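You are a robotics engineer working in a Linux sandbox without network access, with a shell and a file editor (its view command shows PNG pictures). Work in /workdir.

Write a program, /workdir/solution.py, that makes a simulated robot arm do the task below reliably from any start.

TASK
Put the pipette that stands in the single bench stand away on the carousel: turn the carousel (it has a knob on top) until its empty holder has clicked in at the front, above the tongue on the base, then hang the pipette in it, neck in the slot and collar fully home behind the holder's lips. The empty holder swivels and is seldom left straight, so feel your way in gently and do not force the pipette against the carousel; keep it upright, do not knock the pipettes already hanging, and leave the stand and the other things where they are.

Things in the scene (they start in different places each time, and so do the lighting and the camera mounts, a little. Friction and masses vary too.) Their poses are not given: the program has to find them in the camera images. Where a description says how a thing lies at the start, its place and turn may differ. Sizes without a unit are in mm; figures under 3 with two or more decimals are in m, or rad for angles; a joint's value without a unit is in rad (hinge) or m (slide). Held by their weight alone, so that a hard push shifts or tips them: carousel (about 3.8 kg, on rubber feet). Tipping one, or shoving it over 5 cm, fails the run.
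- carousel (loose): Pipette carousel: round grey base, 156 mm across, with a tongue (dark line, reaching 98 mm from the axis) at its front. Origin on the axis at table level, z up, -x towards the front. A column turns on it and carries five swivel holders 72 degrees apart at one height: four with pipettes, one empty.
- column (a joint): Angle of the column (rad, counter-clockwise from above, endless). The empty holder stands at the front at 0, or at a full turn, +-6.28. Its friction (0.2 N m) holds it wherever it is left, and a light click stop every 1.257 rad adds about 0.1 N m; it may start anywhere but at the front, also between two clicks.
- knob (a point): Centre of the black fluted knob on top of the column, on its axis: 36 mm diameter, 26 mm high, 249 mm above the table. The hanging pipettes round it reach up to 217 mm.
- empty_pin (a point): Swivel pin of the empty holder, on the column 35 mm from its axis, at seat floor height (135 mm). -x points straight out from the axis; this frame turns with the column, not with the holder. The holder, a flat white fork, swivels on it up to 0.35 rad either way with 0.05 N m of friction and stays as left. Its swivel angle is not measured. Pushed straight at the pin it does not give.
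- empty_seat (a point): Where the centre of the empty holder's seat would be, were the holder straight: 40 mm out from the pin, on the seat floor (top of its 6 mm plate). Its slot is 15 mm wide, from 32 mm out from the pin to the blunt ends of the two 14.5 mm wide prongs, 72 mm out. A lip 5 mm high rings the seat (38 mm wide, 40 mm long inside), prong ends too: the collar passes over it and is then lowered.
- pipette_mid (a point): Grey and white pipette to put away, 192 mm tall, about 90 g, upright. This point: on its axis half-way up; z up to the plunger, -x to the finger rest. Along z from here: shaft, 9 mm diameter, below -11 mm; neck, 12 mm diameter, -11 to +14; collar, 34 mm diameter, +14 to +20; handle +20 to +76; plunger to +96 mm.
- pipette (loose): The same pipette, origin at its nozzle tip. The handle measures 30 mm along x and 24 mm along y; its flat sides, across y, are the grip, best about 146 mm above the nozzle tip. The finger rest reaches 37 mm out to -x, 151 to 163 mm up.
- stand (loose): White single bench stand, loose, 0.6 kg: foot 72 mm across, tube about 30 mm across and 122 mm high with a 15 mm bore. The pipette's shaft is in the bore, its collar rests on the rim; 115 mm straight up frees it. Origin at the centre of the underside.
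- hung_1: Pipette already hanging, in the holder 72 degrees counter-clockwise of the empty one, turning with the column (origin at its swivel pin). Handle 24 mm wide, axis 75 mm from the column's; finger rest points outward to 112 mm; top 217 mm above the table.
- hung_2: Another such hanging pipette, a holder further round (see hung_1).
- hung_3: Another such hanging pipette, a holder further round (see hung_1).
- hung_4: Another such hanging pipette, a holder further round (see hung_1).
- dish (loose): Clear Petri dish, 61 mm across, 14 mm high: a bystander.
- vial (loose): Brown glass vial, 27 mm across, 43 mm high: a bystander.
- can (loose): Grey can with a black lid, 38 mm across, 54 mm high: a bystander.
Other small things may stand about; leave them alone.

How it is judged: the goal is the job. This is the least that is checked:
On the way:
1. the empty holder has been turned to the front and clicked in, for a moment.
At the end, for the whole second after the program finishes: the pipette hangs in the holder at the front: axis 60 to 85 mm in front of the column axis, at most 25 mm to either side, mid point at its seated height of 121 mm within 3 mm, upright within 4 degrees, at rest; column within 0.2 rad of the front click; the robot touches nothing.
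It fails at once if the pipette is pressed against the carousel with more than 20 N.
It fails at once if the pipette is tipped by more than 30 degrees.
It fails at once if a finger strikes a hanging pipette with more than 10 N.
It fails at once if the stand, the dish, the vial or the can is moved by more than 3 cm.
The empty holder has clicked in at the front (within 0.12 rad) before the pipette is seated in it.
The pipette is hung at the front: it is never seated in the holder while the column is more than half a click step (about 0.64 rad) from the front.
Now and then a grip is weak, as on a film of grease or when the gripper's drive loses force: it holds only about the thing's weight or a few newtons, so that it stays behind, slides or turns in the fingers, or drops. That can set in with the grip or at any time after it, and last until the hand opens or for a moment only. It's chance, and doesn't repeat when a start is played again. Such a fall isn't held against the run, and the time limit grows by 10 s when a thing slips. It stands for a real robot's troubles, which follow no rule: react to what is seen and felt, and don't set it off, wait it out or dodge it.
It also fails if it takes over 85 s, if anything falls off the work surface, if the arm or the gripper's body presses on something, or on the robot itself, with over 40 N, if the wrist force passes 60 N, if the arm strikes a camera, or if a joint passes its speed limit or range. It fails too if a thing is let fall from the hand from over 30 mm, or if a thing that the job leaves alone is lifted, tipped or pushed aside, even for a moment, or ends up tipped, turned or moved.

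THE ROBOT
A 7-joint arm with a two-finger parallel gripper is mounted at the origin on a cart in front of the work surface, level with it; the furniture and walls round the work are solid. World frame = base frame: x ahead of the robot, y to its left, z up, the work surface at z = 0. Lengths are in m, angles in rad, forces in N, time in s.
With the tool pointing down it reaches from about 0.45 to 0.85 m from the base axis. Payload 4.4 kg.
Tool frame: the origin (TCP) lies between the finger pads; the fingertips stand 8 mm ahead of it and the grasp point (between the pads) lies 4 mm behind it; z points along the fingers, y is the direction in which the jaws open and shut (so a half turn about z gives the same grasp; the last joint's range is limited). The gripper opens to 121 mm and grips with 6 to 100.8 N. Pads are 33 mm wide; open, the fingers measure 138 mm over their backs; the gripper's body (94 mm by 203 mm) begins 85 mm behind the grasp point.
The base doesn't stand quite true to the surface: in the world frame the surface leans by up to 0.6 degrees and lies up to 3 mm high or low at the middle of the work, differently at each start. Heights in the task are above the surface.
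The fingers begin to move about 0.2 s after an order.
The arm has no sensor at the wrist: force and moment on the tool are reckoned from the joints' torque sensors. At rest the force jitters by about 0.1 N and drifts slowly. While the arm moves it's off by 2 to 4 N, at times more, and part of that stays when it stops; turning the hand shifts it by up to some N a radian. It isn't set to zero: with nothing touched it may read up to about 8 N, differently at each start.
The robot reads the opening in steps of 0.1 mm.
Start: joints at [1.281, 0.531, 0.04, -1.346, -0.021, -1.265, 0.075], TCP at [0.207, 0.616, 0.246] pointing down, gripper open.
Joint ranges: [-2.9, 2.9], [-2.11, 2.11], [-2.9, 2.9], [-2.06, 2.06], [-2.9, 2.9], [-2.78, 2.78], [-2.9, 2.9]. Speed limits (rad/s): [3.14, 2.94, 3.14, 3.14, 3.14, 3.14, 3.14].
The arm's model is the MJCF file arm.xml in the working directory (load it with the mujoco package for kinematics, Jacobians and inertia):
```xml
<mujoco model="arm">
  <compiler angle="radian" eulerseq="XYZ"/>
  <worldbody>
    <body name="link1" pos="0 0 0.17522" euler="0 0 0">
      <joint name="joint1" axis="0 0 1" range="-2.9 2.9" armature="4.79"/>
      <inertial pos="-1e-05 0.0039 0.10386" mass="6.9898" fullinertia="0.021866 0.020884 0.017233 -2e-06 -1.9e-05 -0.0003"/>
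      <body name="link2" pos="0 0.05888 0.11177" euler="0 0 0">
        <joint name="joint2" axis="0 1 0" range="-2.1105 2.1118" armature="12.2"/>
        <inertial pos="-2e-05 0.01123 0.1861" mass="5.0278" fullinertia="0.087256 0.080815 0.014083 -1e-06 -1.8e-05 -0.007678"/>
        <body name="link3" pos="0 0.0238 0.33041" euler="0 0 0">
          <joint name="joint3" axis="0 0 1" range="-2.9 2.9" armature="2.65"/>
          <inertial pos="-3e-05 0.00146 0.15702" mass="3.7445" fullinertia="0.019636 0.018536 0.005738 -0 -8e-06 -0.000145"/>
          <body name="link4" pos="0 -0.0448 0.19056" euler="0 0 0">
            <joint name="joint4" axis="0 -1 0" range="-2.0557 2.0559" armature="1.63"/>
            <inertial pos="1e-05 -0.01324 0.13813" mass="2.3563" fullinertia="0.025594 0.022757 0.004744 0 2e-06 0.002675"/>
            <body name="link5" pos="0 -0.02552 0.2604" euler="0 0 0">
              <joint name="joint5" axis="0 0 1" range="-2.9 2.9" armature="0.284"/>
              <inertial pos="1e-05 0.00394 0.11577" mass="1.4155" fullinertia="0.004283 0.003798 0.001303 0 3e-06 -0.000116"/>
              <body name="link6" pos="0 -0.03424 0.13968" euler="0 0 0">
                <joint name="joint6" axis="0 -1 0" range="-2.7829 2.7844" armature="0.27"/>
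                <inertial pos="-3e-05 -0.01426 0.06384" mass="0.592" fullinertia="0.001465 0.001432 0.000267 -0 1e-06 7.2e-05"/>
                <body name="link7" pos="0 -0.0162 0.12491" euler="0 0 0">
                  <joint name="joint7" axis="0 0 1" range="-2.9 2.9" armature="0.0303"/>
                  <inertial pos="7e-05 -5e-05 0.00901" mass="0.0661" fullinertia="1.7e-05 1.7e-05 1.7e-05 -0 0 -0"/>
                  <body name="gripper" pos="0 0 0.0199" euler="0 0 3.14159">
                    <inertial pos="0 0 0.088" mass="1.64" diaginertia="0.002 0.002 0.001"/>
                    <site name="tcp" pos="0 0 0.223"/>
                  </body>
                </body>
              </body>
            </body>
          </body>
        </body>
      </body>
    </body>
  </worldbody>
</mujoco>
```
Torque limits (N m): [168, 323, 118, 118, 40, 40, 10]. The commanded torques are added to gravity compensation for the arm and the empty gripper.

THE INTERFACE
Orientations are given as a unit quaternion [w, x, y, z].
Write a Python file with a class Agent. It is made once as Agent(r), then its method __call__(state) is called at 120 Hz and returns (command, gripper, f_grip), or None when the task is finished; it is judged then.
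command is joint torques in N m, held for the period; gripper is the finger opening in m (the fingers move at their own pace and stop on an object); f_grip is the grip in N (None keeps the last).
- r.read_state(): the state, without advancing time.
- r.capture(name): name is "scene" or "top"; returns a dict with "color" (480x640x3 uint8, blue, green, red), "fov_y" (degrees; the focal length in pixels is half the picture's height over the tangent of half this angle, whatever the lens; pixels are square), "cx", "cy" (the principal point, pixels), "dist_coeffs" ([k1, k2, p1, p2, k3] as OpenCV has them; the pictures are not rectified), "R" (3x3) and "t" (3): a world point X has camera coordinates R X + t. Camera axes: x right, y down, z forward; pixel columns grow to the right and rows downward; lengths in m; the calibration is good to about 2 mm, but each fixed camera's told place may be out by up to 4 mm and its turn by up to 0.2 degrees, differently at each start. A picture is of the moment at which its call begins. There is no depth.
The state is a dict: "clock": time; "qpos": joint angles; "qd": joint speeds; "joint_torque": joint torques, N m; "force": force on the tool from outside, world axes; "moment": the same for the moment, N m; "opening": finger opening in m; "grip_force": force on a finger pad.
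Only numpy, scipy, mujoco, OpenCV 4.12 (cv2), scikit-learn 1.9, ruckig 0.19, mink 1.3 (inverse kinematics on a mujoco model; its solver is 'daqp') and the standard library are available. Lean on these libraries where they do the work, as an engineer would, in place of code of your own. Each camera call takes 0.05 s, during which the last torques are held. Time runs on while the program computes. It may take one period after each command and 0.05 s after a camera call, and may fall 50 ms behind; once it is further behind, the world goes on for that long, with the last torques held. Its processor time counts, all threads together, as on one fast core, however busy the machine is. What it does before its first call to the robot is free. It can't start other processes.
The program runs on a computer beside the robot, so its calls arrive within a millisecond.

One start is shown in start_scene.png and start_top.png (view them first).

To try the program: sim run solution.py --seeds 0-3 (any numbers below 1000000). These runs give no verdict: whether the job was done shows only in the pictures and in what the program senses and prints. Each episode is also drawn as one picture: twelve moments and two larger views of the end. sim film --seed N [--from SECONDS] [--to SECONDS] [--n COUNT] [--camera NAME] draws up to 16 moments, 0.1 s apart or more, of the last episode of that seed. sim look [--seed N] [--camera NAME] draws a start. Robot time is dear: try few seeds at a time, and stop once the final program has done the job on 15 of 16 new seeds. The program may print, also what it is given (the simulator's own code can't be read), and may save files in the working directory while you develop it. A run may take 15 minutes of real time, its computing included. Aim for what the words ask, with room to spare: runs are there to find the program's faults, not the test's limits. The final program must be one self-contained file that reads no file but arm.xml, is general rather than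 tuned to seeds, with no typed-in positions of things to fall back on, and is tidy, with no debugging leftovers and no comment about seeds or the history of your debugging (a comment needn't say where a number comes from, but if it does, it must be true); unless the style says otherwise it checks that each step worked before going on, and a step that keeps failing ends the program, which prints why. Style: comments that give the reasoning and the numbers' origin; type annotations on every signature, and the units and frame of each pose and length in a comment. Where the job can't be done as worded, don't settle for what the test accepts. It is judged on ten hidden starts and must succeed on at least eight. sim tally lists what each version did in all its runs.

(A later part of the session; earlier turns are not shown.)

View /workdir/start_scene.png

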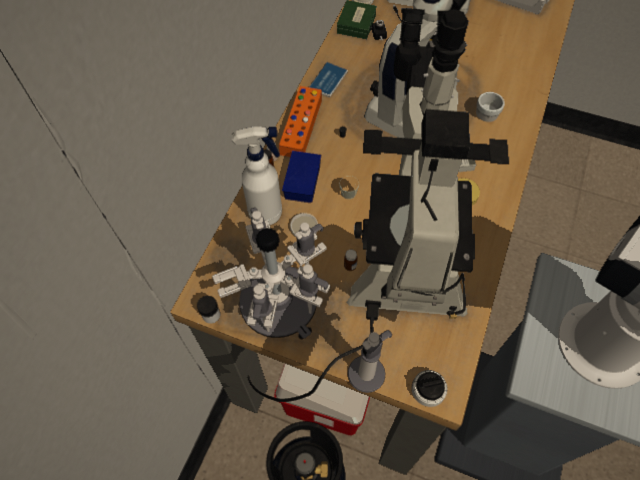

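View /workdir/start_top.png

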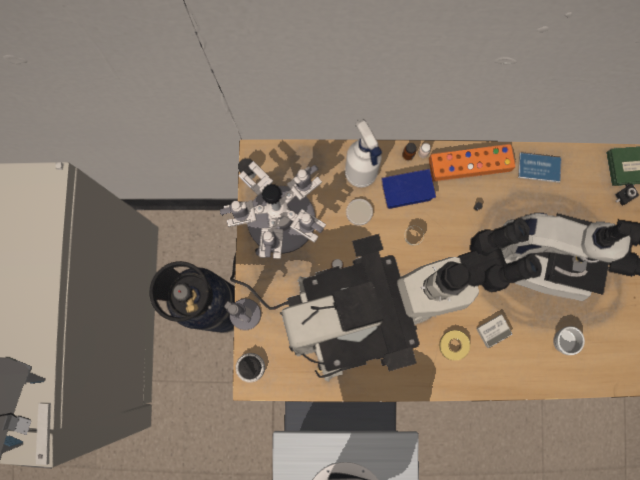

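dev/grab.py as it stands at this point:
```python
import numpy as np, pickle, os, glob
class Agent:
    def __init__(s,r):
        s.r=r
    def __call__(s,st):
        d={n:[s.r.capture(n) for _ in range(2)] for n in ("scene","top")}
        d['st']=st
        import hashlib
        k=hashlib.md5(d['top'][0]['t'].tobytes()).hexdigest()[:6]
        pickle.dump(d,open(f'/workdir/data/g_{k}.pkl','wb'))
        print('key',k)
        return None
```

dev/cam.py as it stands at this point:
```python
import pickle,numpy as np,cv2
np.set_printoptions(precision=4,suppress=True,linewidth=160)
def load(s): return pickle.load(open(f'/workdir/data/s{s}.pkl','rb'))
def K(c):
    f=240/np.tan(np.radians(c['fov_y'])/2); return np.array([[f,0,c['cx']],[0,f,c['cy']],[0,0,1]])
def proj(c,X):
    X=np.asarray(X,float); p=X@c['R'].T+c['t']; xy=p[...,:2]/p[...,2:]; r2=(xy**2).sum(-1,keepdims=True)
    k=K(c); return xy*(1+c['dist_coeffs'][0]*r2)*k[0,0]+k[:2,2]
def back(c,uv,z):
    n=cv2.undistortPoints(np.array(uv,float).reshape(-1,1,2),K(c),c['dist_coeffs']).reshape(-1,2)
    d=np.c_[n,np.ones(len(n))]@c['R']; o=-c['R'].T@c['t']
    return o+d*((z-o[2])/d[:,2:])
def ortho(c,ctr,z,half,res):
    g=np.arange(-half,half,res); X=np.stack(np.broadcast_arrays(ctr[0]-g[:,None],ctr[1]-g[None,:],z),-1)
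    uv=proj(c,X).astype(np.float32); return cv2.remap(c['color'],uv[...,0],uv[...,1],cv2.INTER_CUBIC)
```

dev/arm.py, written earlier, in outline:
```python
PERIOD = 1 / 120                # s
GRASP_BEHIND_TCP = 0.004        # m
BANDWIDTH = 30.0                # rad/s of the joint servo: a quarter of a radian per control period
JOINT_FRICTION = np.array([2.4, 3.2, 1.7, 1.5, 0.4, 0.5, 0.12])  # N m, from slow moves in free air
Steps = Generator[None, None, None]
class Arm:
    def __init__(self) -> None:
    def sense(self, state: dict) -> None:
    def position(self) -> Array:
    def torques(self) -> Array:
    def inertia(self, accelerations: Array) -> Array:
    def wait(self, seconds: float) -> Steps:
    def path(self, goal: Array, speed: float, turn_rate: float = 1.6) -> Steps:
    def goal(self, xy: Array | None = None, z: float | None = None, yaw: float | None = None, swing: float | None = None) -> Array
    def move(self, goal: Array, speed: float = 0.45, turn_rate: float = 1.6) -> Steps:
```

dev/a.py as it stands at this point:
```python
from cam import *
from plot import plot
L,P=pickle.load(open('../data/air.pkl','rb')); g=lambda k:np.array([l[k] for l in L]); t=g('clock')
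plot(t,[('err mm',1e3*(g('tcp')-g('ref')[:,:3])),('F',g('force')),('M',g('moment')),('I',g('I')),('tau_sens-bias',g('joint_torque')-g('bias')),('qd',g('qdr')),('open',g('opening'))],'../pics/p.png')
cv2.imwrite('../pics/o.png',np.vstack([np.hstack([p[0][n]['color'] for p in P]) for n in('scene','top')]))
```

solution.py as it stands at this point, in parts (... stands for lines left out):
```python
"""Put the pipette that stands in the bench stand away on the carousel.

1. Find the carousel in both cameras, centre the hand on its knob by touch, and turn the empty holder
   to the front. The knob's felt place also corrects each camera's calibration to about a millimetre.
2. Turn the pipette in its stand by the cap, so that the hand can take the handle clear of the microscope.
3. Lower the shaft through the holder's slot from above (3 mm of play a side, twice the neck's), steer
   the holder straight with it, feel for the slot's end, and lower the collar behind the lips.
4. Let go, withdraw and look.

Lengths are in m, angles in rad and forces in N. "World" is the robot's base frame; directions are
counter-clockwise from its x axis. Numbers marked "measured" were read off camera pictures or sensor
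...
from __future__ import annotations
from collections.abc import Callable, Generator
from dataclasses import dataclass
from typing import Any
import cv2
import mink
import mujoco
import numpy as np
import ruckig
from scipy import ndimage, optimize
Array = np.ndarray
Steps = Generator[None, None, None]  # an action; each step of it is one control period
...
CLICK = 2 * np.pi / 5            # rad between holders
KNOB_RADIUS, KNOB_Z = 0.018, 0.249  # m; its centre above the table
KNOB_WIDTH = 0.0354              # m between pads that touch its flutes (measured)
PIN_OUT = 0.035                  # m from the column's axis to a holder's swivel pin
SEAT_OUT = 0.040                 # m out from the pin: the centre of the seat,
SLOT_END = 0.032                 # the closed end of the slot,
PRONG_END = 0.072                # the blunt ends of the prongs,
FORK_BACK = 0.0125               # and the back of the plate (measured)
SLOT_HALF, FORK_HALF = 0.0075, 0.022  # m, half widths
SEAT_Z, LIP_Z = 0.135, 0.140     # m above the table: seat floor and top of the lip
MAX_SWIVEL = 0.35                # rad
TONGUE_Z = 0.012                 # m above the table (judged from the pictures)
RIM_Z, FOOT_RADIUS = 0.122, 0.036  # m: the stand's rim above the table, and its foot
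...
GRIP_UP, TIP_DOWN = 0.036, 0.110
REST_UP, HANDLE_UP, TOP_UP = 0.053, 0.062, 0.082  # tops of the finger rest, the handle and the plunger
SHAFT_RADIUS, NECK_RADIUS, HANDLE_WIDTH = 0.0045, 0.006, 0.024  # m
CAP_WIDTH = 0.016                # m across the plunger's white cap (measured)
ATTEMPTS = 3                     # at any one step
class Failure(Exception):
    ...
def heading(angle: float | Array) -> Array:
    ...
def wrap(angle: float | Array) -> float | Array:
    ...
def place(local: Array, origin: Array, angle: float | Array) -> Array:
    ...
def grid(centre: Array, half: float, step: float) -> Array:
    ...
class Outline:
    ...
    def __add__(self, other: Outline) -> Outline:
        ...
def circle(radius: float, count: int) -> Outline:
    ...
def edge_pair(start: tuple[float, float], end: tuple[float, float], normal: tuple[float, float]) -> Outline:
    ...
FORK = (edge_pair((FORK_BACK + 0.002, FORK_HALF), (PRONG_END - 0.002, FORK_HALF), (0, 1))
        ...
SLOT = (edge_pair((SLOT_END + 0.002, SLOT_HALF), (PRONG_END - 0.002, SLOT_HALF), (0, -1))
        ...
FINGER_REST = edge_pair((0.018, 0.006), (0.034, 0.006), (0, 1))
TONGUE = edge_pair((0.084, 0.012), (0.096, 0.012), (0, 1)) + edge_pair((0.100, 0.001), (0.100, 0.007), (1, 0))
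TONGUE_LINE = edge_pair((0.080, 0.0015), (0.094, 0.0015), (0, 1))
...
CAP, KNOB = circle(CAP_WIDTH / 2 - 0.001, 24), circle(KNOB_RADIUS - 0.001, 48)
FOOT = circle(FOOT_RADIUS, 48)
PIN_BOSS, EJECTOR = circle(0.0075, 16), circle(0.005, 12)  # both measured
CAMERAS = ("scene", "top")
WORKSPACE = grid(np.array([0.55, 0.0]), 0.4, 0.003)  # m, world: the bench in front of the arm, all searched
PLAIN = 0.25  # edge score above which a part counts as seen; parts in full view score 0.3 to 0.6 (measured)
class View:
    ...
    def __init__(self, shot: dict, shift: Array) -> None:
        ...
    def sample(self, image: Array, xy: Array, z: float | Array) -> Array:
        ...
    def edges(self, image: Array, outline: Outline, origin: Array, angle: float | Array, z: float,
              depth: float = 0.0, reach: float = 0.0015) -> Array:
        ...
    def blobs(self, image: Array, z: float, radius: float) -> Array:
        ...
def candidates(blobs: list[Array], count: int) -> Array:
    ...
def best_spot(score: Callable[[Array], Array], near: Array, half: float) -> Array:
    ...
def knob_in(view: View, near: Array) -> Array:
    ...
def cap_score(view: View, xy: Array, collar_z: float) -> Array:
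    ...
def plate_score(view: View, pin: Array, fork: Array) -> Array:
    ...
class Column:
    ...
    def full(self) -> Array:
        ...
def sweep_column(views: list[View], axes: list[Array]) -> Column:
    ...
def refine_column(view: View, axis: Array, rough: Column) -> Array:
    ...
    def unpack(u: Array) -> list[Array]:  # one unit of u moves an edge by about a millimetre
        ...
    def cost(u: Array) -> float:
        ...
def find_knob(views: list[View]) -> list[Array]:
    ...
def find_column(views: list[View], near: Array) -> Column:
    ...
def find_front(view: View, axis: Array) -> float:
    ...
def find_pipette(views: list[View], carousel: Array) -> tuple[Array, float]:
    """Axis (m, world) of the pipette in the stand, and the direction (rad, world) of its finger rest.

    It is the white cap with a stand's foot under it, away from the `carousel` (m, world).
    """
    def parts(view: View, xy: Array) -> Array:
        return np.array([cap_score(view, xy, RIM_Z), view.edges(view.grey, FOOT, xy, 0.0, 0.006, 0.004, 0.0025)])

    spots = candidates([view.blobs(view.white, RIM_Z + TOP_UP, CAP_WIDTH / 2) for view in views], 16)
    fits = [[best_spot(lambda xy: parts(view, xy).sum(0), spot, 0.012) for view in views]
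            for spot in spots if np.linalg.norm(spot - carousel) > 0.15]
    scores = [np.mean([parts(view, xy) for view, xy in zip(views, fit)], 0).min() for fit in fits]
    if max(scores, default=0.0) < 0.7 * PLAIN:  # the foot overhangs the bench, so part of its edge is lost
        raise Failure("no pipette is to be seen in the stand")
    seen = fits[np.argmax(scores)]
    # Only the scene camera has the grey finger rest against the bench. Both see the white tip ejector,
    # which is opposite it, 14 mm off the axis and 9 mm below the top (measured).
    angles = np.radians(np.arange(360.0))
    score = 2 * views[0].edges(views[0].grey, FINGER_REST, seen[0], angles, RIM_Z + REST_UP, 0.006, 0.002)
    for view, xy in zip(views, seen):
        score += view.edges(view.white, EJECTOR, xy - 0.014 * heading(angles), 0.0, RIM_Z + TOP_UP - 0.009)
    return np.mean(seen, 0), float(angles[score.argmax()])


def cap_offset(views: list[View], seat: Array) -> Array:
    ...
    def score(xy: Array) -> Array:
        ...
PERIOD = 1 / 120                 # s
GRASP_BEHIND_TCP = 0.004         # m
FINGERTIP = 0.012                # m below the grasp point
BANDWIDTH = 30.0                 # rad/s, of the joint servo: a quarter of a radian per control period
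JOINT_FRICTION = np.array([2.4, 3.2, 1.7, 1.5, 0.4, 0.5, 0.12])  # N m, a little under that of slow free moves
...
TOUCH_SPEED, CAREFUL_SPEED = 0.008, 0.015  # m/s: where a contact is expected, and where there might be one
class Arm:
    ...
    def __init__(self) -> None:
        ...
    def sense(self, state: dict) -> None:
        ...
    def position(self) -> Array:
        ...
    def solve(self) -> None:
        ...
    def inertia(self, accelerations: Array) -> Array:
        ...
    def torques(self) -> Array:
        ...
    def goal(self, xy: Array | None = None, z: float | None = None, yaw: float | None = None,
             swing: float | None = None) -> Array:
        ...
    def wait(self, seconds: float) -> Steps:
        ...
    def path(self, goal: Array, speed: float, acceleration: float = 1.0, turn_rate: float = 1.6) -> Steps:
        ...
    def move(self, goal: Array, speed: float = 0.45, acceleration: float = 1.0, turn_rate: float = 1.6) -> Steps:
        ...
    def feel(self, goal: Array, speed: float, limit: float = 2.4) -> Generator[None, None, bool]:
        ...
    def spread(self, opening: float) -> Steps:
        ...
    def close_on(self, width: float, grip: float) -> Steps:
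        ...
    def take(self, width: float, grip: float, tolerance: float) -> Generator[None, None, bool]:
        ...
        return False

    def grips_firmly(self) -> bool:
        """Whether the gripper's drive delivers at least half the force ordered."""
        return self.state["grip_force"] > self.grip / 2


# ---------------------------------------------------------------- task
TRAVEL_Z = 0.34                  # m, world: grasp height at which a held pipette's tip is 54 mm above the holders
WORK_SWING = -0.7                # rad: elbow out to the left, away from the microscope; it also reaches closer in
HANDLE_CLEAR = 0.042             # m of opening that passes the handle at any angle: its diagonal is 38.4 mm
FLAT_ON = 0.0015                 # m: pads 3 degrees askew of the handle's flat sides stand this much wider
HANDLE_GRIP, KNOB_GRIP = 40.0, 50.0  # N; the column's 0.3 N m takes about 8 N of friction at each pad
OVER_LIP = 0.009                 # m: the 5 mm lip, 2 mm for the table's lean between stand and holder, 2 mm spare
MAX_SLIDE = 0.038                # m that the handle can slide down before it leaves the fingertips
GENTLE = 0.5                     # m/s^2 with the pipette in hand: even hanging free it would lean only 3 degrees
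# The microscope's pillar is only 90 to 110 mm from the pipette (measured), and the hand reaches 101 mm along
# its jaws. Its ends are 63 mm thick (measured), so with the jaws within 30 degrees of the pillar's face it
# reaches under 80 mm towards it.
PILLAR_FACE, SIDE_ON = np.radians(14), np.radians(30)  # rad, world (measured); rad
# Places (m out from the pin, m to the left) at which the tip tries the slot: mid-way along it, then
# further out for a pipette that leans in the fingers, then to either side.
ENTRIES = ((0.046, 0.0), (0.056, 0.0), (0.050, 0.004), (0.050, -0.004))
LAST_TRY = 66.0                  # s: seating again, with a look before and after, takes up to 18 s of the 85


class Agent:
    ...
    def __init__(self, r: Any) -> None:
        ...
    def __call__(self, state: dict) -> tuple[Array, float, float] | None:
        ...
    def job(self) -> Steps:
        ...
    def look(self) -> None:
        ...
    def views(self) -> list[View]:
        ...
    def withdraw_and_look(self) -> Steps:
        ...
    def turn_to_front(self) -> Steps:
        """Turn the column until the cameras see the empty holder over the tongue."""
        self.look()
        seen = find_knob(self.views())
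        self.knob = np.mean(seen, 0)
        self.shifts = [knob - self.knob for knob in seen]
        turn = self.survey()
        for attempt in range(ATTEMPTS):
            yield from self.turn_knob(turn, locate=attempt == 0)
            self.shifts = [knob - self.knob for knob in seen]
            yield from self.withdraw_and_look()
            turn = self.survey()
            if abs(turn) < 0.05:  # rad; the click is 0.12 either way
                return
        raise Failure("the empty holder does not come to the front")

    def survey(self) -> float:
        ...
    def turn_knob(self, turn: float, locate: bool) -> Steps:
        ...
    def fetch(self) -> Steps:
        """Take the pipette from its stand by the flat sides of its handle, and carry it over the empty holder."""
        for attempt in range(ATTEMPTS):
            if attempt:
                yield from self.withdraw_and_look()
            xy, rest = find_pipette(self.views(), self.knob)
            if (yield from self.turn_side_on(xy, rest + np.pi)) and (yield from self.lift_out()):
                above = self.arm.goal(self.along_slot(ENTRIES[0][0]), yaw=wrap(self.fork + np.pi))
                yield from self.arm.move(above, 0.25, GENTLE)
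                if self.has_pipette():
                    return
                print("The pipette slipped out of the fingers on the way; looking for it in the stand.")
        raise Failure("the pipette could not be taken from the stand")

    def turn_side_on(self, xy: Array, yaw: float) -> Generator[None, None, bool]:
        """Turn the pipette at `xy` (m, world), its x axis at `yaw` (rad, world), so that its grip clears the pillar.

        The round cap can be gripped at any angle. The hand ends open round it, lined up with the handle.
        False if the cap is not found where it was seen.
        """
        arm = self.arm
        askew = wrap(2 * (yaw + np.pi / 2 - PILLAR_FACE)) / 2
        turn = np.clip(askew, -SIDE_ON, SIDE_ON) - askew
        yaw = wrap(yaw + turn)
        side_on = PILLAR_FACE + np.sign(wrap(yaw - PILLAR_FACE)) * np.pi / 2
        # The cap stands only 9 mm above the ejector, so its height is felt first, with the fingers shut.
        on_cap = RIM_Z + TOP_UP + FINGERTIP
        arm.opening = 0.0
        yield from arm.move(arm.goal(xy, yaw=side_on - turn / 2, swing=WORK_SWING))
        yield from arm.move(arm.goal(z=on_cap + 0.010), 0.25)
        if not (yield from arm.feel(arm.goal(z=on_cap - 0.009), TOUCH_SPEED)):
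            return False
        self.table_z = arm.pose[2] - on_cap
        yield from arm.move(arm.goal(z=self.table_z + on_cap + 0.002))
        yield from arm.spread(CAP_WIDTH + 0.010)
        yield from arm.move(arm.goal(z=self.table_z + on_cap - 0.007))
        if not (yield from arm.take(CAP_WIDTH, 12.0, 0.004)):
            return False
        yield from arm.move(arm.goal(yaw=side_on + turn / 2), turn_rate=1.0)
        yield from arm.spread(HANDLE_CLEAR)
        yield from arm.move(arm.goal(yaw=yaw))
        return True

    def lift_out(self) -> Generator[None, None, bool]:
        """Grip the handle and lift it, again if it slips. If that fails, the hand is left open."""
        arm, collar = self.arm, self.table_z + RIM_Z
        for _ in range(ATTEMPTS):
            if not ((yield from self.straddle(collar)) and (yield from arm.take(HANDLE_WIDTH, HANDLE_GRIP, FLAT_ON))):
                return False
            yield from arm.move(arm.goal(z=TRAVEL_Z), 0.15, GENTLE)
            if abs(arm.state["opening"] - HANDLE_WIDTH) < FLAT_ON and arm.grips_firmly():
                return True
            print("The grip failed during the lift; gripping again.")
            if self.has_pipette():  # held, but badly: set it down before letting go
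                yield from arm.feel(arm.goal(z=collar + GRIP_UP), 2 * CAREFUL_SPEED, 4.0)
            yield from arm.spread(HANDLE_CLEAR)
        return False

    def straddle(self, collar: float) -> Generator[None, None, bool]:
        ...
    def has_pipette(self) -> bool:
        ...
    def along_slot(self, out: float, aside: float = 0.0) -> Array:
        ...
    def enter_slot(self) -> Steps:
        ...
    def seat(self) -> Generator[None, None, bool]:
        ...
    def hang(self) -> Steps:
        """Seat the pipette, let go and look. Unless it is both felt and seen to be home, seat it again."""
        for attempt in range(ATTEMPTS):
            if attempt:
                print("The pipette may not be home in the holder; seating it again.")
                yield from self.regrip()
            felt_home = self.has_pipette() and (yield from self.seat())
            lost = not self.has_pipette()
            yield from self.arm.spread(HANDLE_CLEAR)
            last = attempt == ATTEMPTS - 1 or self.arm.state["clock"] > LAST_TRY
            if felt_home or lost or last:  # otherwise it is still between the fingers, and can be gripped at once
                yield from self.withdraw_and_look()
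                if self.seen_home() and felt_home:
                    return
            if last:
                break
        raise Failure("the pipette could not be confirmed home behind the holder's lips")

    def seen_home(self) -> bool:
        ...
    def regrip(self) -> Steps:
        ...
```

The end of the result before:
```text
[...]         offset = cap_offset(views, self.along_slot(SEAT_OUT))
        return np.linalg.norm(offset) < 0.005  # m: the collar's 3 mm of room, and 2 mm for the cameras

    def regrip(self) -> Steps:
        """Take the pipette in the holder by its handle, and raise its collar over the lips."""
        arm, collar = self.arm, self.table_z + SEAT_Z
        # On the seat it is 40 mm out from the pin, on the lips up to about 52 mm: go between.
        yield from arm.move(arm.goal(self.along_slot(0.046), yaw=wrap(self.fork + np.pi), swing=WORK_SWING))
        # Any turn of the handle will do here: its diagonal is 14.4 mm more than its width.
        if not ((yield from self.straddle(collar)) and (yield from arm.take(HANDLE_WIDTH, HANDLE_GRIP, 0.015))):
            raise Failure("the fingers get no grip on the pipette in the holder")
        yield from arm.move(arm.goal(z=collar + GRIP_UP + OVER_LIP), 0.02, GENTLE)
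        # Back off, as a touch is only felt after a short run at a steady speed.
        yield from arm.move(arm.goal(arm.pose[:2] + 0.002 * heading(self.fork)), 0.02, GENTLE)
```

```bash
cd /workdir; sim run solution.py --seeds 100-105
```

```text
seed 100: ran (52.8 s, 1.18 s of it while the program computed)
  peaks (forces smoothed over 0.04 s; joint_speed as a share of its limit): {'wrist_N': 6.16, 'joint_speed': 0.51}
  printed:
    Done: the pipette hangs at the front of the carousel.
seed 101: ran (54.73 s, 1.22 s of it while the program computed)
  peaks (forces smoothed over 0.04 s; joint_speed as a share of its limit): {'wrist_N': 5.79, 'joint_speed': 0.51}
  printed:
    Done: the pipette hangs at the front of the carousel.
seed 102: ran (52.86 s, 1.21 s of it while the program computed)
  peaks (forces smoothed over 0.04 s; joint_speed as a share of its limit): {'wrist_N': 5.72, 'joint_speed': 0.51}
  printed:
    Done: the pipette hangs at the front of the carousel.
seed 103: ran (71.2 s, 1.38 s of it while the program computed)
  peaks (forces smoothed over 0.04 s; joint_speed as a share of its limit): {'wrist_N': 5.46, 'joint_speed': 0.51}
  printed:
    Done: the pipette hangs at the front of the carousel.
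seed 104: ran (61.66 s, 0.97 s of it while the program computed)
  peaks (forces smoothed over 0.04 s; joint_speed as a share of its limit): {'wrist_N': 5.88, 'joint_speed': 0.51}
  printed:
    The grip is weak; gripping again.
    The pipette may not be home in the holder; seating it again.
    Done: the pipette hangs at the front of the carousel.
seed 105: ran (51.38 s, 0.92 s of it while the program computed)
  peaks (forces smoothed over 0.04 s; joint_speed as a share of its limit): {'wrist_N': 5.56, 'joint_speed': 0.51}
  printed:
    Done: the pipette hangs at the front of the carousel.
seed 100 drawn, picture: /workdir/pics/film_29_100.png
seed 101 drawn, picture: /workdir/pics/film_29_101.png
seed 102 drawn, picture: /workdir/pics/film_29_102.png
seed 103 drawn, picture: /workdir/pics/film_29_103.png
seed 104 drawn, picture: /workdir/pics/film_29_104.png
seed 105 drawn, picture: /workdir/pics/film_29_105.png
6 run
```

```bash
cd /workdir; sim film --seed 103 --from 18 --to 55 --n 16
```

View /workdir/pics/film_29_103.png

```text
picture: /workdir/pics/part_2_103.png
```

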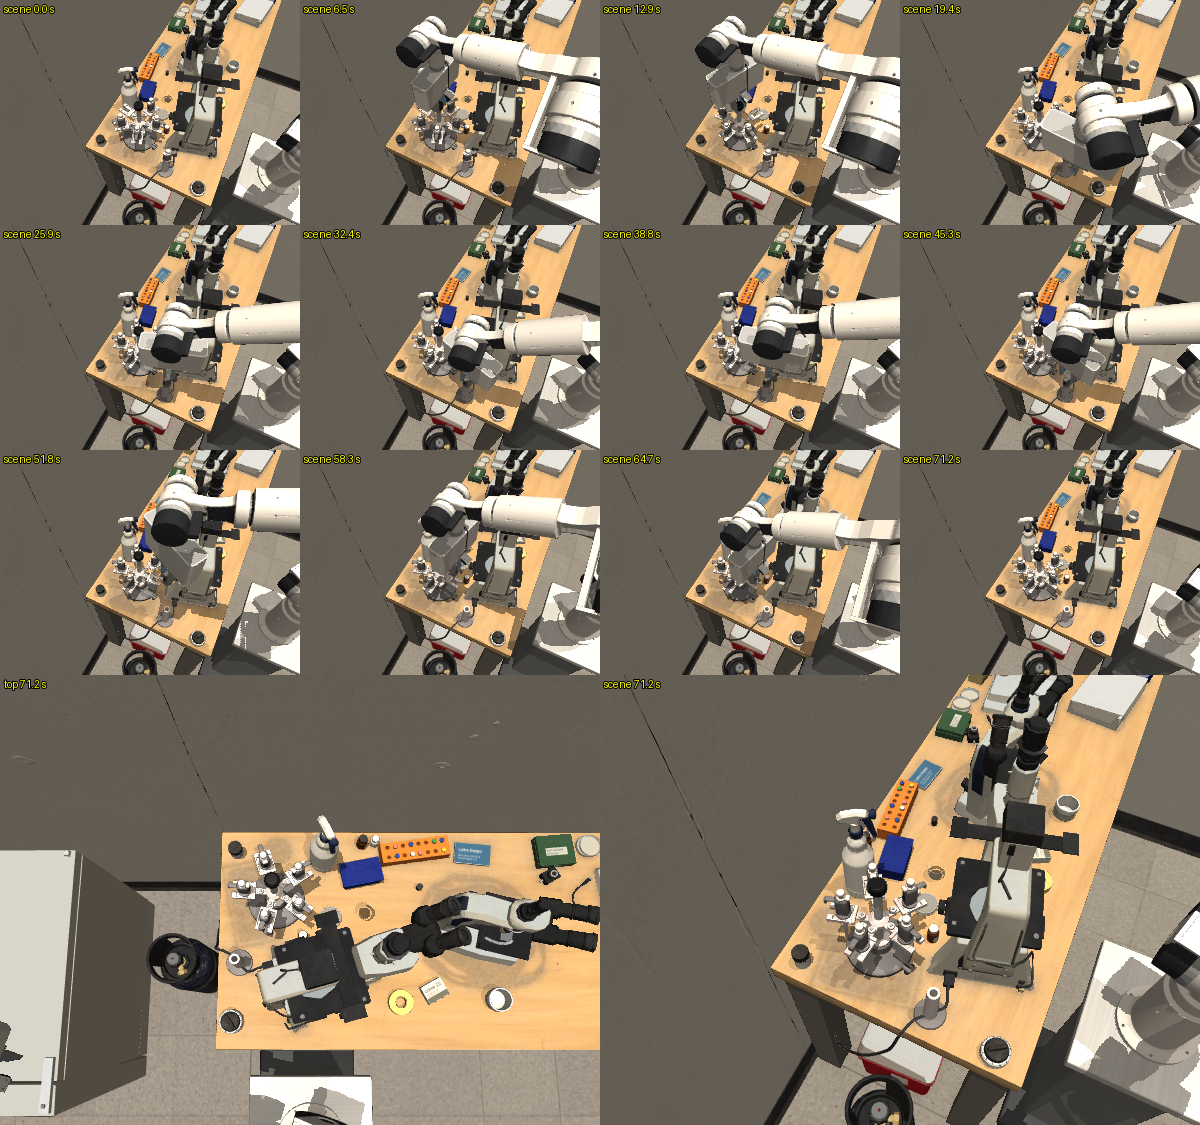

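```bash
cd /workdir/dev; cat work.py dbg_tail.py > run.py; cd ..; sim run dev/run.py --seeds 103; sim run dev/grab.py --seeds 20-59 | grep -c key; cd dev; cat > t8.py <<'E'
import sys,glob,pickle; sys.path.insert(0,'..')
from solution import *
np.set_printoptions(precision=3,suppress=True,linewidth=200)
for f in sorted(glob.glob('../data/g_*.pkl')):
    d=pickle.load(open(f,'rb'))
    try:
        V=[View(d[n][0],np.zeros(2)) for n in CAMERAS]; K=find_knob(V); k=np.mean(K,0); V=[View(d[n][0],kk-k) for n,kk in zip(CAMERAS,K)]
        c=find_column(V,k); e=c.filled.argmin(); fr=find_front(V[0],c.axis); p,y=find_pipette(V,k)
        print(f[-10:-4],k,'q%.2f'%c.quality,np.sort(c.filled)[:2],'col%.2f sw%.2f fr%d'%(wrap(c.pins[e]-fr),c.forks[e]-c.pins[e],np.degrees(fr)),p,round(np.degrees(y)),'d%.3f'%np.linalg.norm(p-k),'r%.3f'%np.linalg.norm(p))
    except Failure as x: print(f,x)
E
python t8.py
```

```text
seed 103: ran (54.03 s, 1.22 s of it while the program computed)
  peaks (forces smoothed over 0.04 s; joint_speed as a share of its limit): {'wrist_N': 5.26, 'joint_speed': 0.51}
  printed:
    0.0 column [0.6149 0.0952] front 2.8672 turn -2.9026 swivel 0.3229 [ 0.4292  0.4513  0.4131  0.4745 -0.027 ]
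    5.7 touch -0.7578 0.0403 -0.0024
    6.6 closed 0.0356 6.0038 0.842
    10.0 touch -0.7903 0.0378 -0.0012
    10.8 closed 0.0348 50.0007 1.1347
    14.7 knob touched - seen [ 0.0007 -0.0025]
    17.9 column [0.6158 0.0928] front 2.8763 turn 0.0061 swivel 0.3215 [0.4566 0.4548 0.0231 0.4332 0.4633]
    17.9 pipette [0.4447 0.1911] 232.0
    22.6 table -0.0029
    25.4 closed 0.0162 12.0 0.585
    32.4 closed 0.0239 37.8551 -0.3334
    34.1 lifted 0.0239 37.8555
    47.3 end True 0.0372
    48.7 seat True 0.0006 0.0239 37.8553
    52.3 final -0.0035 0.0065 [0.4579 0.457  0.4162 0.4363 0.4641]
    52.3 hung [-0.0009  0.0002] 0.4304
    Done: the pipette hangs at the front of the carousel.
    key 07e695
seed 103 drawn, picture: /workdir/pics/film_30_103.png
1 run
40
0d4319 [0.637 0.132] q0.57 [0.098 0.444] col3.02 sw-0.13 fr159 [0.383 0.226] 192 d0.271 r0.445
0d5f95 [0.607 0.109] q0.48 [0.1   0.385] col2.41 sw-0.29 fr154 [0.381 0.203] 212 d0.245 r0.432
0fd2c2 [0.616 0.103] q0.59 [0.103 0.443] col-1.65 sw0.29 fr149 [0.407 0.222] 173 d0.240 r0.464
11f29a [0.623 0.134] q0.53 [0.116 0.439] col3.02 sw-0.09 fr161 [0.395 0.221] 181 d0.244 r0.453
14c1cc [0.628 0.11 ] q0.47 [0.09  0.304] col1.58 sw-0.29 fr142 [0.389 0.224] 183 d0.265 r0.449
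1f58ea [0.644 0.129] q0.54 [0.037 0.394] col-1.25 sw-0.00 fr161 [0.399 0.222] 182 d0.262 r0.457
211c73 [0.621 0.104] q0.51 [0.018 0.403] col-1.21 sw-0.20 fr144 [0.397 0.228] 203 d0.256 r0.458
2337ee [0.629 0.105] q0.57 [-0.041  0.396] col-2.49 sw0.30 fr152 [0.394 0.216] 219 d0.260 r0.449
3646b2 [0.599 0.125] q0.52 [0.023 0.392] col-2.19 sw0.12 fr159 [0.393 0.184] 175 d0.214 r0.434
39c409 [0.639 0.108] q0.54 [0.069 0.377] col1.99 sw-0.19 fr149 [0.392 0.218] 206 d0.270 r0.449
3c46c2 [0.608 0.133] q0.54 [-0.091  0.441] col-2.08 sw-0.23 fr159 [0.386 0.218] 239 d0.238 r0.443
4b9895 [0.626 0.15 ] q0.60 [-0.014  0.477] col1.26 sw-0.10 fr149 [0.386 0.22 ] 236 d0.250 r0.444
52aa64 [0.619 0.112] q0.54 [-0.146  0.423] col-2.72 sw0.28 fr150 [0.394 0.228] 219 d0.253 r0.456
543a28 [0.611 0.121] q0.44 [0.02  0.398] col2.52 sw0.20 fr152 [0.362 0.208] 250 d0.264 r0.417
5cd13d [0.613 0.121] q0.54 [-0.014  0.405] col-1.60 sw-0.30 fr160 [0.418 0.198] 210 d0.210 r0.463
5ce591 [0.658 0.131] q0.54 [-0.006  0.375] col2.09 sw-0.26 fr161 [0.382 0.217] 201 d0.289 r0.439
5d3648 [0.625 0.154] q0.52 [-0.099  0.399] col-1.83 sw-0.30 fr142 [0.365 0.215] 251 d0.267 r0.424
64161e [0.627 0.128] q0.60 [0.139 0.431] col-2.57 sw-0.33 fr143 [0.396 0.224] 174 d0.251 r0.455
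6f4692 [0.615 0.108] q0.52 [0.085 0.388] col-1.46 sw-0.08 fr156 [0.398 0.223] 199 d0.245 r0.456
707f0f [0.625 0.148] q0.57 [0.051 0.447] col-2.93 sw0.22 fr145 [0.411 0.213] 245 d0.224 r0.462
780875 [0.632 0.106] q0.42 [0.025 0.324] col-2.22 sw0.01 fr163 [0.39 0.22] 236 d0.268 r0.448
84a5cf [0.611 0.13 ] q0.45 [0.028 0.419] col-1.30 sw0.27 fr167 [0.375 0.223] 193 d0.254 r0.437
84cb3e [0.629 0.103] q0.55 [-0.073  0.423] col-1.30 sw0.31 fr150 [0.411 0.155] 216 d0.224 r0.439
8f9474 [0.619 0.108] q0.43 [-0.001  0.351] col1.26 sw-0.02 fr145 [0.394 0.223] 184 d0.253 r0.453
93daf1 [0.592 0.141] q0.41 [0.078 0.344] col2.44 sw-0.26 fr167 [0.373 0.217] 204 d0.232 r0.432
969189 [0.601 0.147] q0.52 [0.137 0.428] col-1.28 sw-0.03 fr147 [0.403 0.205] 176 d0.206 r0.452
9d956b [0.63 0.13] q0.54 [0.037 0.369] col2.50 sw-0.06 fr164 [0.409 0.195] 240 d0.231 r0.453
aa6763 [0.613 0.109] q0.51 [0.06  0.415] col-1.20 sw-0.10 fr166 [0.419 0.156] 191 d0.200 r0.447
b58caf [0.606 0.112] q0.51 [-0.077  0.433] col-2.54 sw0.22 fr159 [0.37  0.221] 251 d0.259 r0.431
bd52bb [0.643 0.114] q0.57 [0.045 0.405] col-1.95 sw-0.32 fr158 [0.416 0.165] 206 d0.233 r0.447
c65980 [0.624 0.117] q0.54 [-0.013  0.4  ] col-1.29 sw-0.34 fr154 [0.387 0.219] 183 d0.258 r0.444
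cb300f [0.634 0.128] q0.52 [0.047 0.35 ] col1.56 sw-0.12 fr149 [0.444 0.188] 184 d0.199 r0.482
d2d114 [0.613 0.085] q0.54 [0.111 0.42 ] col2.59 sw0.15 fr157 [0.395 0.205] 240 d0.248 r0.445
d49f33 [0.619 0.097] q0.52 [0.088 0.377] col2.26 sw-0.15 fr163 [0.391 0.213] 224 d0.256 r0.445
e38d14 [0.626 0.112] q0.53 [-0.003  0.452] col1.71 sw0.18 fr148 [0.397 0.211] 239 d0.250 r0.449
f4f684 [0.625 0.132] q0.53 [-0.091  0.437] col-2.30 sw-0.22 fr153 [0.418 0.184] 212 d0.214 r0.456
f7b64a [0.602 0.105] q0.58 [0.076 0.442] col1.68 sw-0.22 fr157 [0.37 0.21] 206 d0.254 r0.426
f93d20 [0.612 0.145] q0.53 [-0.078  0.391] col-2.69 sw0.08 fr166 [0.371 0.22 ] 204 d0.253 r0.431
fa3ca7 [0.612 0.148] q0.57 [0.063 0.407] col1.55 sw-0.00 fr152 [0.37  0.207] 244 d0.249 r0.424
ff9aa9 [0.606 0.123] q0.55 [-0.016  0.39 ] col-1.18 sw0.25 fr148 [0.394 0.179] 197 d0.219 r0.433
```

```bash
cd /workdir/dev; cat > t9.py <<'E'
import sys,glob,pickle; sys.path.insert(0,'..')
from solution import *
from cam import proj
out=[];ims=[]
for f in sorted(glob.glob('../data/g_*.pkl')+glob.glob('../data/s*.pkl')):
    d=pickle.load(open(f,'rb'))
    V=[View(d[n][0],np.zeros(2)) for n in CAMERAS]; K=find_knob(V); k=np.mean(K,0); V=[View(d[n][0],kk-k) for n,kk in zip(CAMERAS,K)]
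    p,y=find_pipette(V,k); out.append([*p,y])
    sc=[[float(cap_score(v,p,RIM_Z)),float(v.edges(v.grey,FOOT,p,0.,.006,.004,.0025))] for v in V]; out[-1]+=list(np.mean(sc,0))
    if p[1]<.19 or y>np.radians(243):
        col=[]
        for n,kk in zip(CAMERAS,K):
            c=d[n][0]; q=p+kk-k; u=proj(c,np.r_[q,.15]).astype(int); x0,y0=u-32
            im=cv2.resize(c['color'][y0:y0+64,x0:x0+64],None,fx=4,fy=4,interpolation=cv2.INTER_CUBIC)
            for xy,z,cl in((place(CAP.points,q,0.),.204,(0,0,255)),(place(FINGER_REST.points,q,y),.175,(0,255,0))):
                for w in (proj(c,np.c_[xy,np.full(len(xy),z)])-[x0,y0]+.5)*4: cv2.circle(im,tuple(int(a) for a in w),1,cl,-1)
            col.append(im)
        ims.append(np.vstack(col))
ims=ims[:12]; cv2.imwrite('../pics/o.png',np.vstack([np.hstack(ims[:6]),np.hstack(ims[6:])])); np.save('../data/pip.npy',out); print(np.min(out,0))
E
python t9.py; cat > t10.py <<'E'
import sys; sys.path.insert(0,'..')
from solution import *
P=np.load('../data/pip.npy')
C=np.array([(0.355,0.01),(0.333,0.101),(0.400,0.118),(0.425,0.03)]); pts=np.vstack([np.linspace(a,b,30) for a,b in zip(C,C[1:])])
def box(q,h,r): d=np.abs(q)-np.array(h)+r; return np.linalg.norm(np.maximum(d,0),axis=-1)+np.minimum(d.max(-1),0)-r
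def clear(p,yaw,stub=True):
    q=np.c_[(pts-p)@heading(yaw),(pts-p)@heading(yaw+np.pi/2)]
    c=box(q,(.0315,.1015),.012).min()
    return min(c,box(q+[.045,0],(.02,.015),0).min()) if stub else c
def rule(p,yaw,face):
    askew=wrap(2*(yaw+np.pi/2-face))/2; turn=np.clip(askew,-SIDE_ON,SIDE_ON)-askew; y=wrap(yaw+turn); s=face+np.sign(wrap(y-face))*np.pi/2
    Y=np.r_[np.linspace(s-turn/2,s+turn/2,9),y]; return min(clear(p,a) for a in Y),min(clear(p,a,False) for a in Y)
R=[]
for x,y,r,*_ in P:
    p=np.array([x,y]); yaw=wrap(r+np.pi); n=p-pts[np.linalg.norm(pts-p,axis=1).argmin()]
    R.append([np.linalg.norm(n),clear(p,yaw),*rule(p,yaw,PILLAR_FACE),*rule(p,yaw,np.arctan2(n[1],n[0])-np.pi/2)])
R=(1e3*np.array(R)).round(); print(R[R[:,0].argsort()][:16]); print(len(R),(R[:,1:]<0).sum(0))
E
python t10.py
```

View /workdir/pics/o.png

```text
[0.3616 0.155  2.8449 0.3777 0.2752]
[[ 39.  -3. -23. -23. -15.   2.]
 [ 42. -11. -31. -31. -15.   5.]
 [ 49.   3. -21. -21. -15.  11.]
 [ 61. -19. -11. -11.  -4.   7.]
 [ 67. -31.  -7.  -7.   3.   3.]
 [ 68.  18.  -3.  -3.   3.  27.]
 [ 77.  15.  10.  30.  12.  39.]
 [ 82.  24.  10.  10.  16.  40.]
 [ 82.  12. -15. -15.  16.  40.]
 [ 87.  28.  20.  43.  22.  44.]
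 [ 87. -15.  10.  10.  32.  32.]
 [ 88.  -2.  21.  26.  21.  29.]
 [ 92.   8.  25.  29.  25.  44.]
 [ 93.  34.  27.  45.  27.  46.]
 [ 93.  34.  26.  48.  28.  49.]
 [ 95.  -7.  20.  20.  28.  35.]]
52 [14  7  7  4  0]
```

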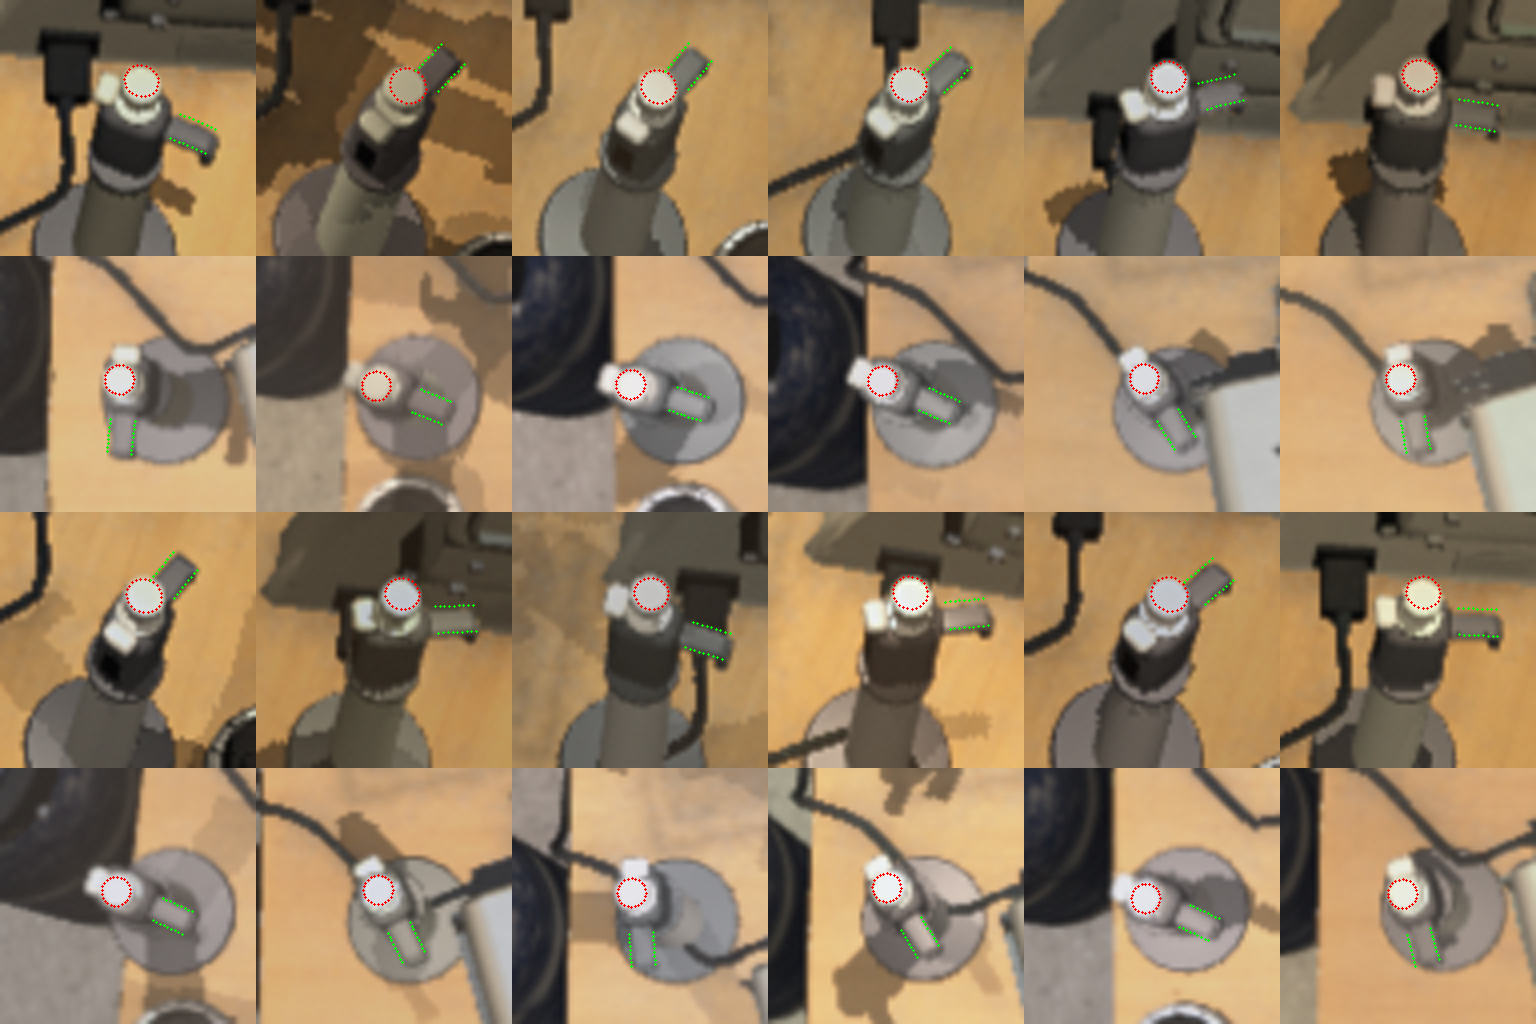

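```bash
cd /workdir/dev; cat >> t10.py <<'E'
O=[]
for x,y,r,*_ in P:
    p=np.array([x,y]); yaw=wrap(r+np.pi)
    T=np.radians(sorted(range(-75,76,5),key=abs)); T=T[np.abs(yaw+2*T)<2.45]
    room=np.array([min(clear(p,a) for a in yaw+t*np.linspace(1,2,9)) for t in T]); i=np.minimum(room,.010).argmax()
    O.append([1e3*np.linalg.norm(pts-p,axis=1).min(),np.degrees(yaw),np.degrees(T[i]),1e3*room[i]])
O=np.array(O).round(); print(O[O[:,0].argsort()][:24]); print((O[:,2]!=0).sum(),(O[:,3]<0).sum())
E
python t10.py | tail -26
```

```text
52 [14  7  7  4  0]
[[ 39.  36.   0.  -3.]
 [ 42.  11.  10.  -1.]
 [ 49.  26.   5.   4.]
 [ 61.  17. -75.   3.]
 [ 67.  -5. -55.  11.]
 [ 68.  32.   0.  18.]
 [ 77.  60.   0.  15.]
 [ 82.  30.   0.  24.]
 [ 82.   4.   0.  12.]
 [ 87.  60.   0.  28.]
 [ 87.  -4.  35.  16.]
 [ 88.  32.  10.  12.]
 [ 92.  32.   5.  15.]
 [ 93.  64.   0.  34.]
 [ 93.  59.   0.  34.]
 [ 95.  12.  20.  10.]
 [ 95.  44.   0.  28.]
 [ 95.   6.  20.  16.]
 [ 96.  70.   0.  34.]
 [ 96.  65.   0.  30.]
 [ 96.  26.  20.  14.]
 [ 98. -11. -25.  14.]
 [ 98.  39.   0.  25.]
 [ 99.  13.  35.  17.]]
32 2
```

```bash
cd /workdir/dev; python - <<'E'
s=open('work.py').read()
def R(a,b,n=1):
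    global s
    assert s.count(a)==n,(a,s.count(a))
    s=s.replace(a,b)
i=s.index("# The microscope's pillar is only"); j=s.index('# Places (m out from the pin')
s=s[:i]+s[j:]
R('''# ---------------------------------------------------------------- task
''','''# ---------------------------------------------------------------- keeping off the microscope
# The microscope is fixed furniture. Its pillar is 0.35 m high and can be as little as 40 mm from the pipette,
# while the hand reaches 101 mm along its jaws. These are the corners of its top (m, world; measured).
PILLAR_CORNERS = np.array([[0.355, 0.010], [0.333, 0.101], [0.400, 0.118], [0.425, 0.030]])
PILLAR = np.linspace(PILLAR_CORNERS[:-1], PILLAR_CORNERS[1:], 30).reshape(-1, 2)
# The hand from above, as rounded boxes: the body, and the cable bracket on its -x side.
# Each is centre x, half length in x, half length in y and corner radius (m, tool frame; measured).
HAND_BOXES = ((0.0, 0.0315, 0.1015, 0.012), (-0.045, 0.020, 0.015, 0.0))


def pillar_gap(xy: Array, yaws: Array) -> Array:
    """Least gap (m) between the pillar and the hand at `xy` (m, world), for each of `yaws` (rad, world)."""
    pillar = place(PILLAR - xy, np.zeros(2), -yaws)  # in the hand's frame
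    gaps = []
    for centre, half_x, half_y, corner in HAND_BOXES:
        beyond = np.abs(pillar - [centre, 0]) - [half_x - corner, half_y - corner]
        gaps.append(np.linalg.norm(beyond.clip(0), axis=-1) + beyond.max(-1).clip(max=0) - corner)
    return np.min(gaps, (0, -1))


def clearing_turn(xy: Array, yaw: float) -> float:
    """The least turn (rad) of the pipette at `xy` (m, world), its x axis at `yaw` (rad, world), that lets the
    hand take its handle 10 mm clear of the pillar, or else as clear as can be.

    To make the turn, the hand takes the cap at the handle's new yaw and turns on from there.
    """
    turns = np.radians(sorted(range(-75, 76, 5), key=abs))
    turns = turns[(np.abs(yaw + 2 * turns) < 2.4) | (turns == 0)]  # rad; within the last joint's range
    gaps = pillar_gap(xy, yaw + turns[:, None] * np.linspace(1, 2, 9)).min(1)
    return float(turns[gaps.clip(max=0.010).argmax()])


# ---------------------------------------------------------------- task
''')
i=s.index('    def turn_side_on'); j=s.index('    def lift_out')
s=s[:i]+'''    def line_up(self, xy: Array, yaw: float) -> Generator[None, None, bool]:
        """Bring the open hand round the cap of the pipette at `xy` (m, world), lined up with its handle.

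        If the handle's `yaw` (rad, world) would take the hand into the microscope, the pipette is first turned
        in its stand by the round cap. False if the cap is not found where it was seen.
        """
        arm, turn = self.arm, clearing_turn(xy, yaw)
        DEBUG('turn', np.degrees(turn))
        # The shut fingers feel for the cap's top. That gives the table's height, and lets them
        # take the cap without the ejector, which is only 9 mm lower.
        on_cap = RIM_Z + TOP_UP + FINGERTIP
        arm.opening = 0.0
        yield from arm.move(arm.goal(xy, yaw=yaw + turn, swing=WORK_SWING))
        yield from arm.move(arm.goal(z=on_cap + 0.010), 0.25)
        if not (yield from arm.feel(arm.goal(z=on_cap - 0.009), TOUCH_SPEED)):
            return False
        self.table_z = arm.pose[2] - on_cap
        DEBUG('table', self.table_z)
        yield from arm.move(arm.goal(z=self.table_z + on_cap + 0.002))
        if turn:
            yield from arm.spread(CAP_WIDTH + 0.010)
            yield from arm.move(arm.goal(z=self.table_z + on_cap - 0.007))
            if not (yield from arm.take(CAP_WIDTH, 12.0, 0.004)):
                return False
            yield from arm.move(arm.goal(yaw=yaw + 2 * turn), turn_rate=1.0)
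        yield from arm.spread(HANDLE_CLEAR)
        yield from arm.move(arm.goal(yaw=yaw + turn))
        return True

'''+s[j:]
R('self.turn_side_on(xy, rest + np.pi)','self.line_up(xy, wrap(rest + np.pi))')
R('''            if attempt:
                yield from self.withdraw_and_look()
            xy, rest''','''            if attempt:
                print("The pipette is not in the hand; looking for it in the stand again.")
                yield from self.withdraw_and_look()
            xy, rest''')
R('''                print("The pipette slipped out of the fingers on the way; looking for it in the stand.")
''','')
R('''                return
        raise Failure("the empty holder does not come''','''                return
            print(f"The empty holder is still {abs(turn):.2f} rad from the front.")
        raise Failure("the empty holder does not come''')
R('np.linalg.norm(spot - carousel) > 0.15]','np.linalg.norm(spot - carousel) > 0.12]  # m; beyond the hanging ones')
R('2. Turn the pipette in its stand by the cap, so that the hand can take the handle clear of the microscope.','2. Lift the pipette out by its handle. Where the hand would meet the microscope, turn it by its cap first.')
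open('work.py','w').write(s)
open('../solution.py','w').write(''.join(l for l in s.splitlines(True) if 'DEBUG(' not in l))
E
awk 'length>120{print FILENAME": "FNR": "length}' ../solution.py; python - <<'E'
import sys,time; sys.path.insert(0,'..')
from solution import *
P=np.load('../data/pip.npy'); t=time.time(); print([round(np.degrees(clearing_turn(p[:2],wrap(p[2]+np.pi)))) for p in P],(time.time()-t)/52)
E
ls -tr ../data/g_* | cat -n | grep -E '84cb3e|aa6763|ff9aa9|3646b2|543a28'
```

```text
[20, 10, -25, 25, 25, 25, 0, 0, -55, 5, 0, 0, 0, 0, 0, 15, 0, -20, 5, 0, 0, 25, 0, 25, 15, 35, 0, 10, 0, 5, 30, 0, 0, 0, 0, 0, 20, 15, 0, -75, 20, 10, 5, -25, -10, 35, 20, -25, 0, 10, 20, 5] 0.005015469514406645
     7	../data/g_543a28.pkl
     9	../data/g_ff9aa9.pkl
    15	../data/g_aa6763.pkl
    19	../data/g_3646b2.pkl
    37	../data/g_84cb3e.pkl
```

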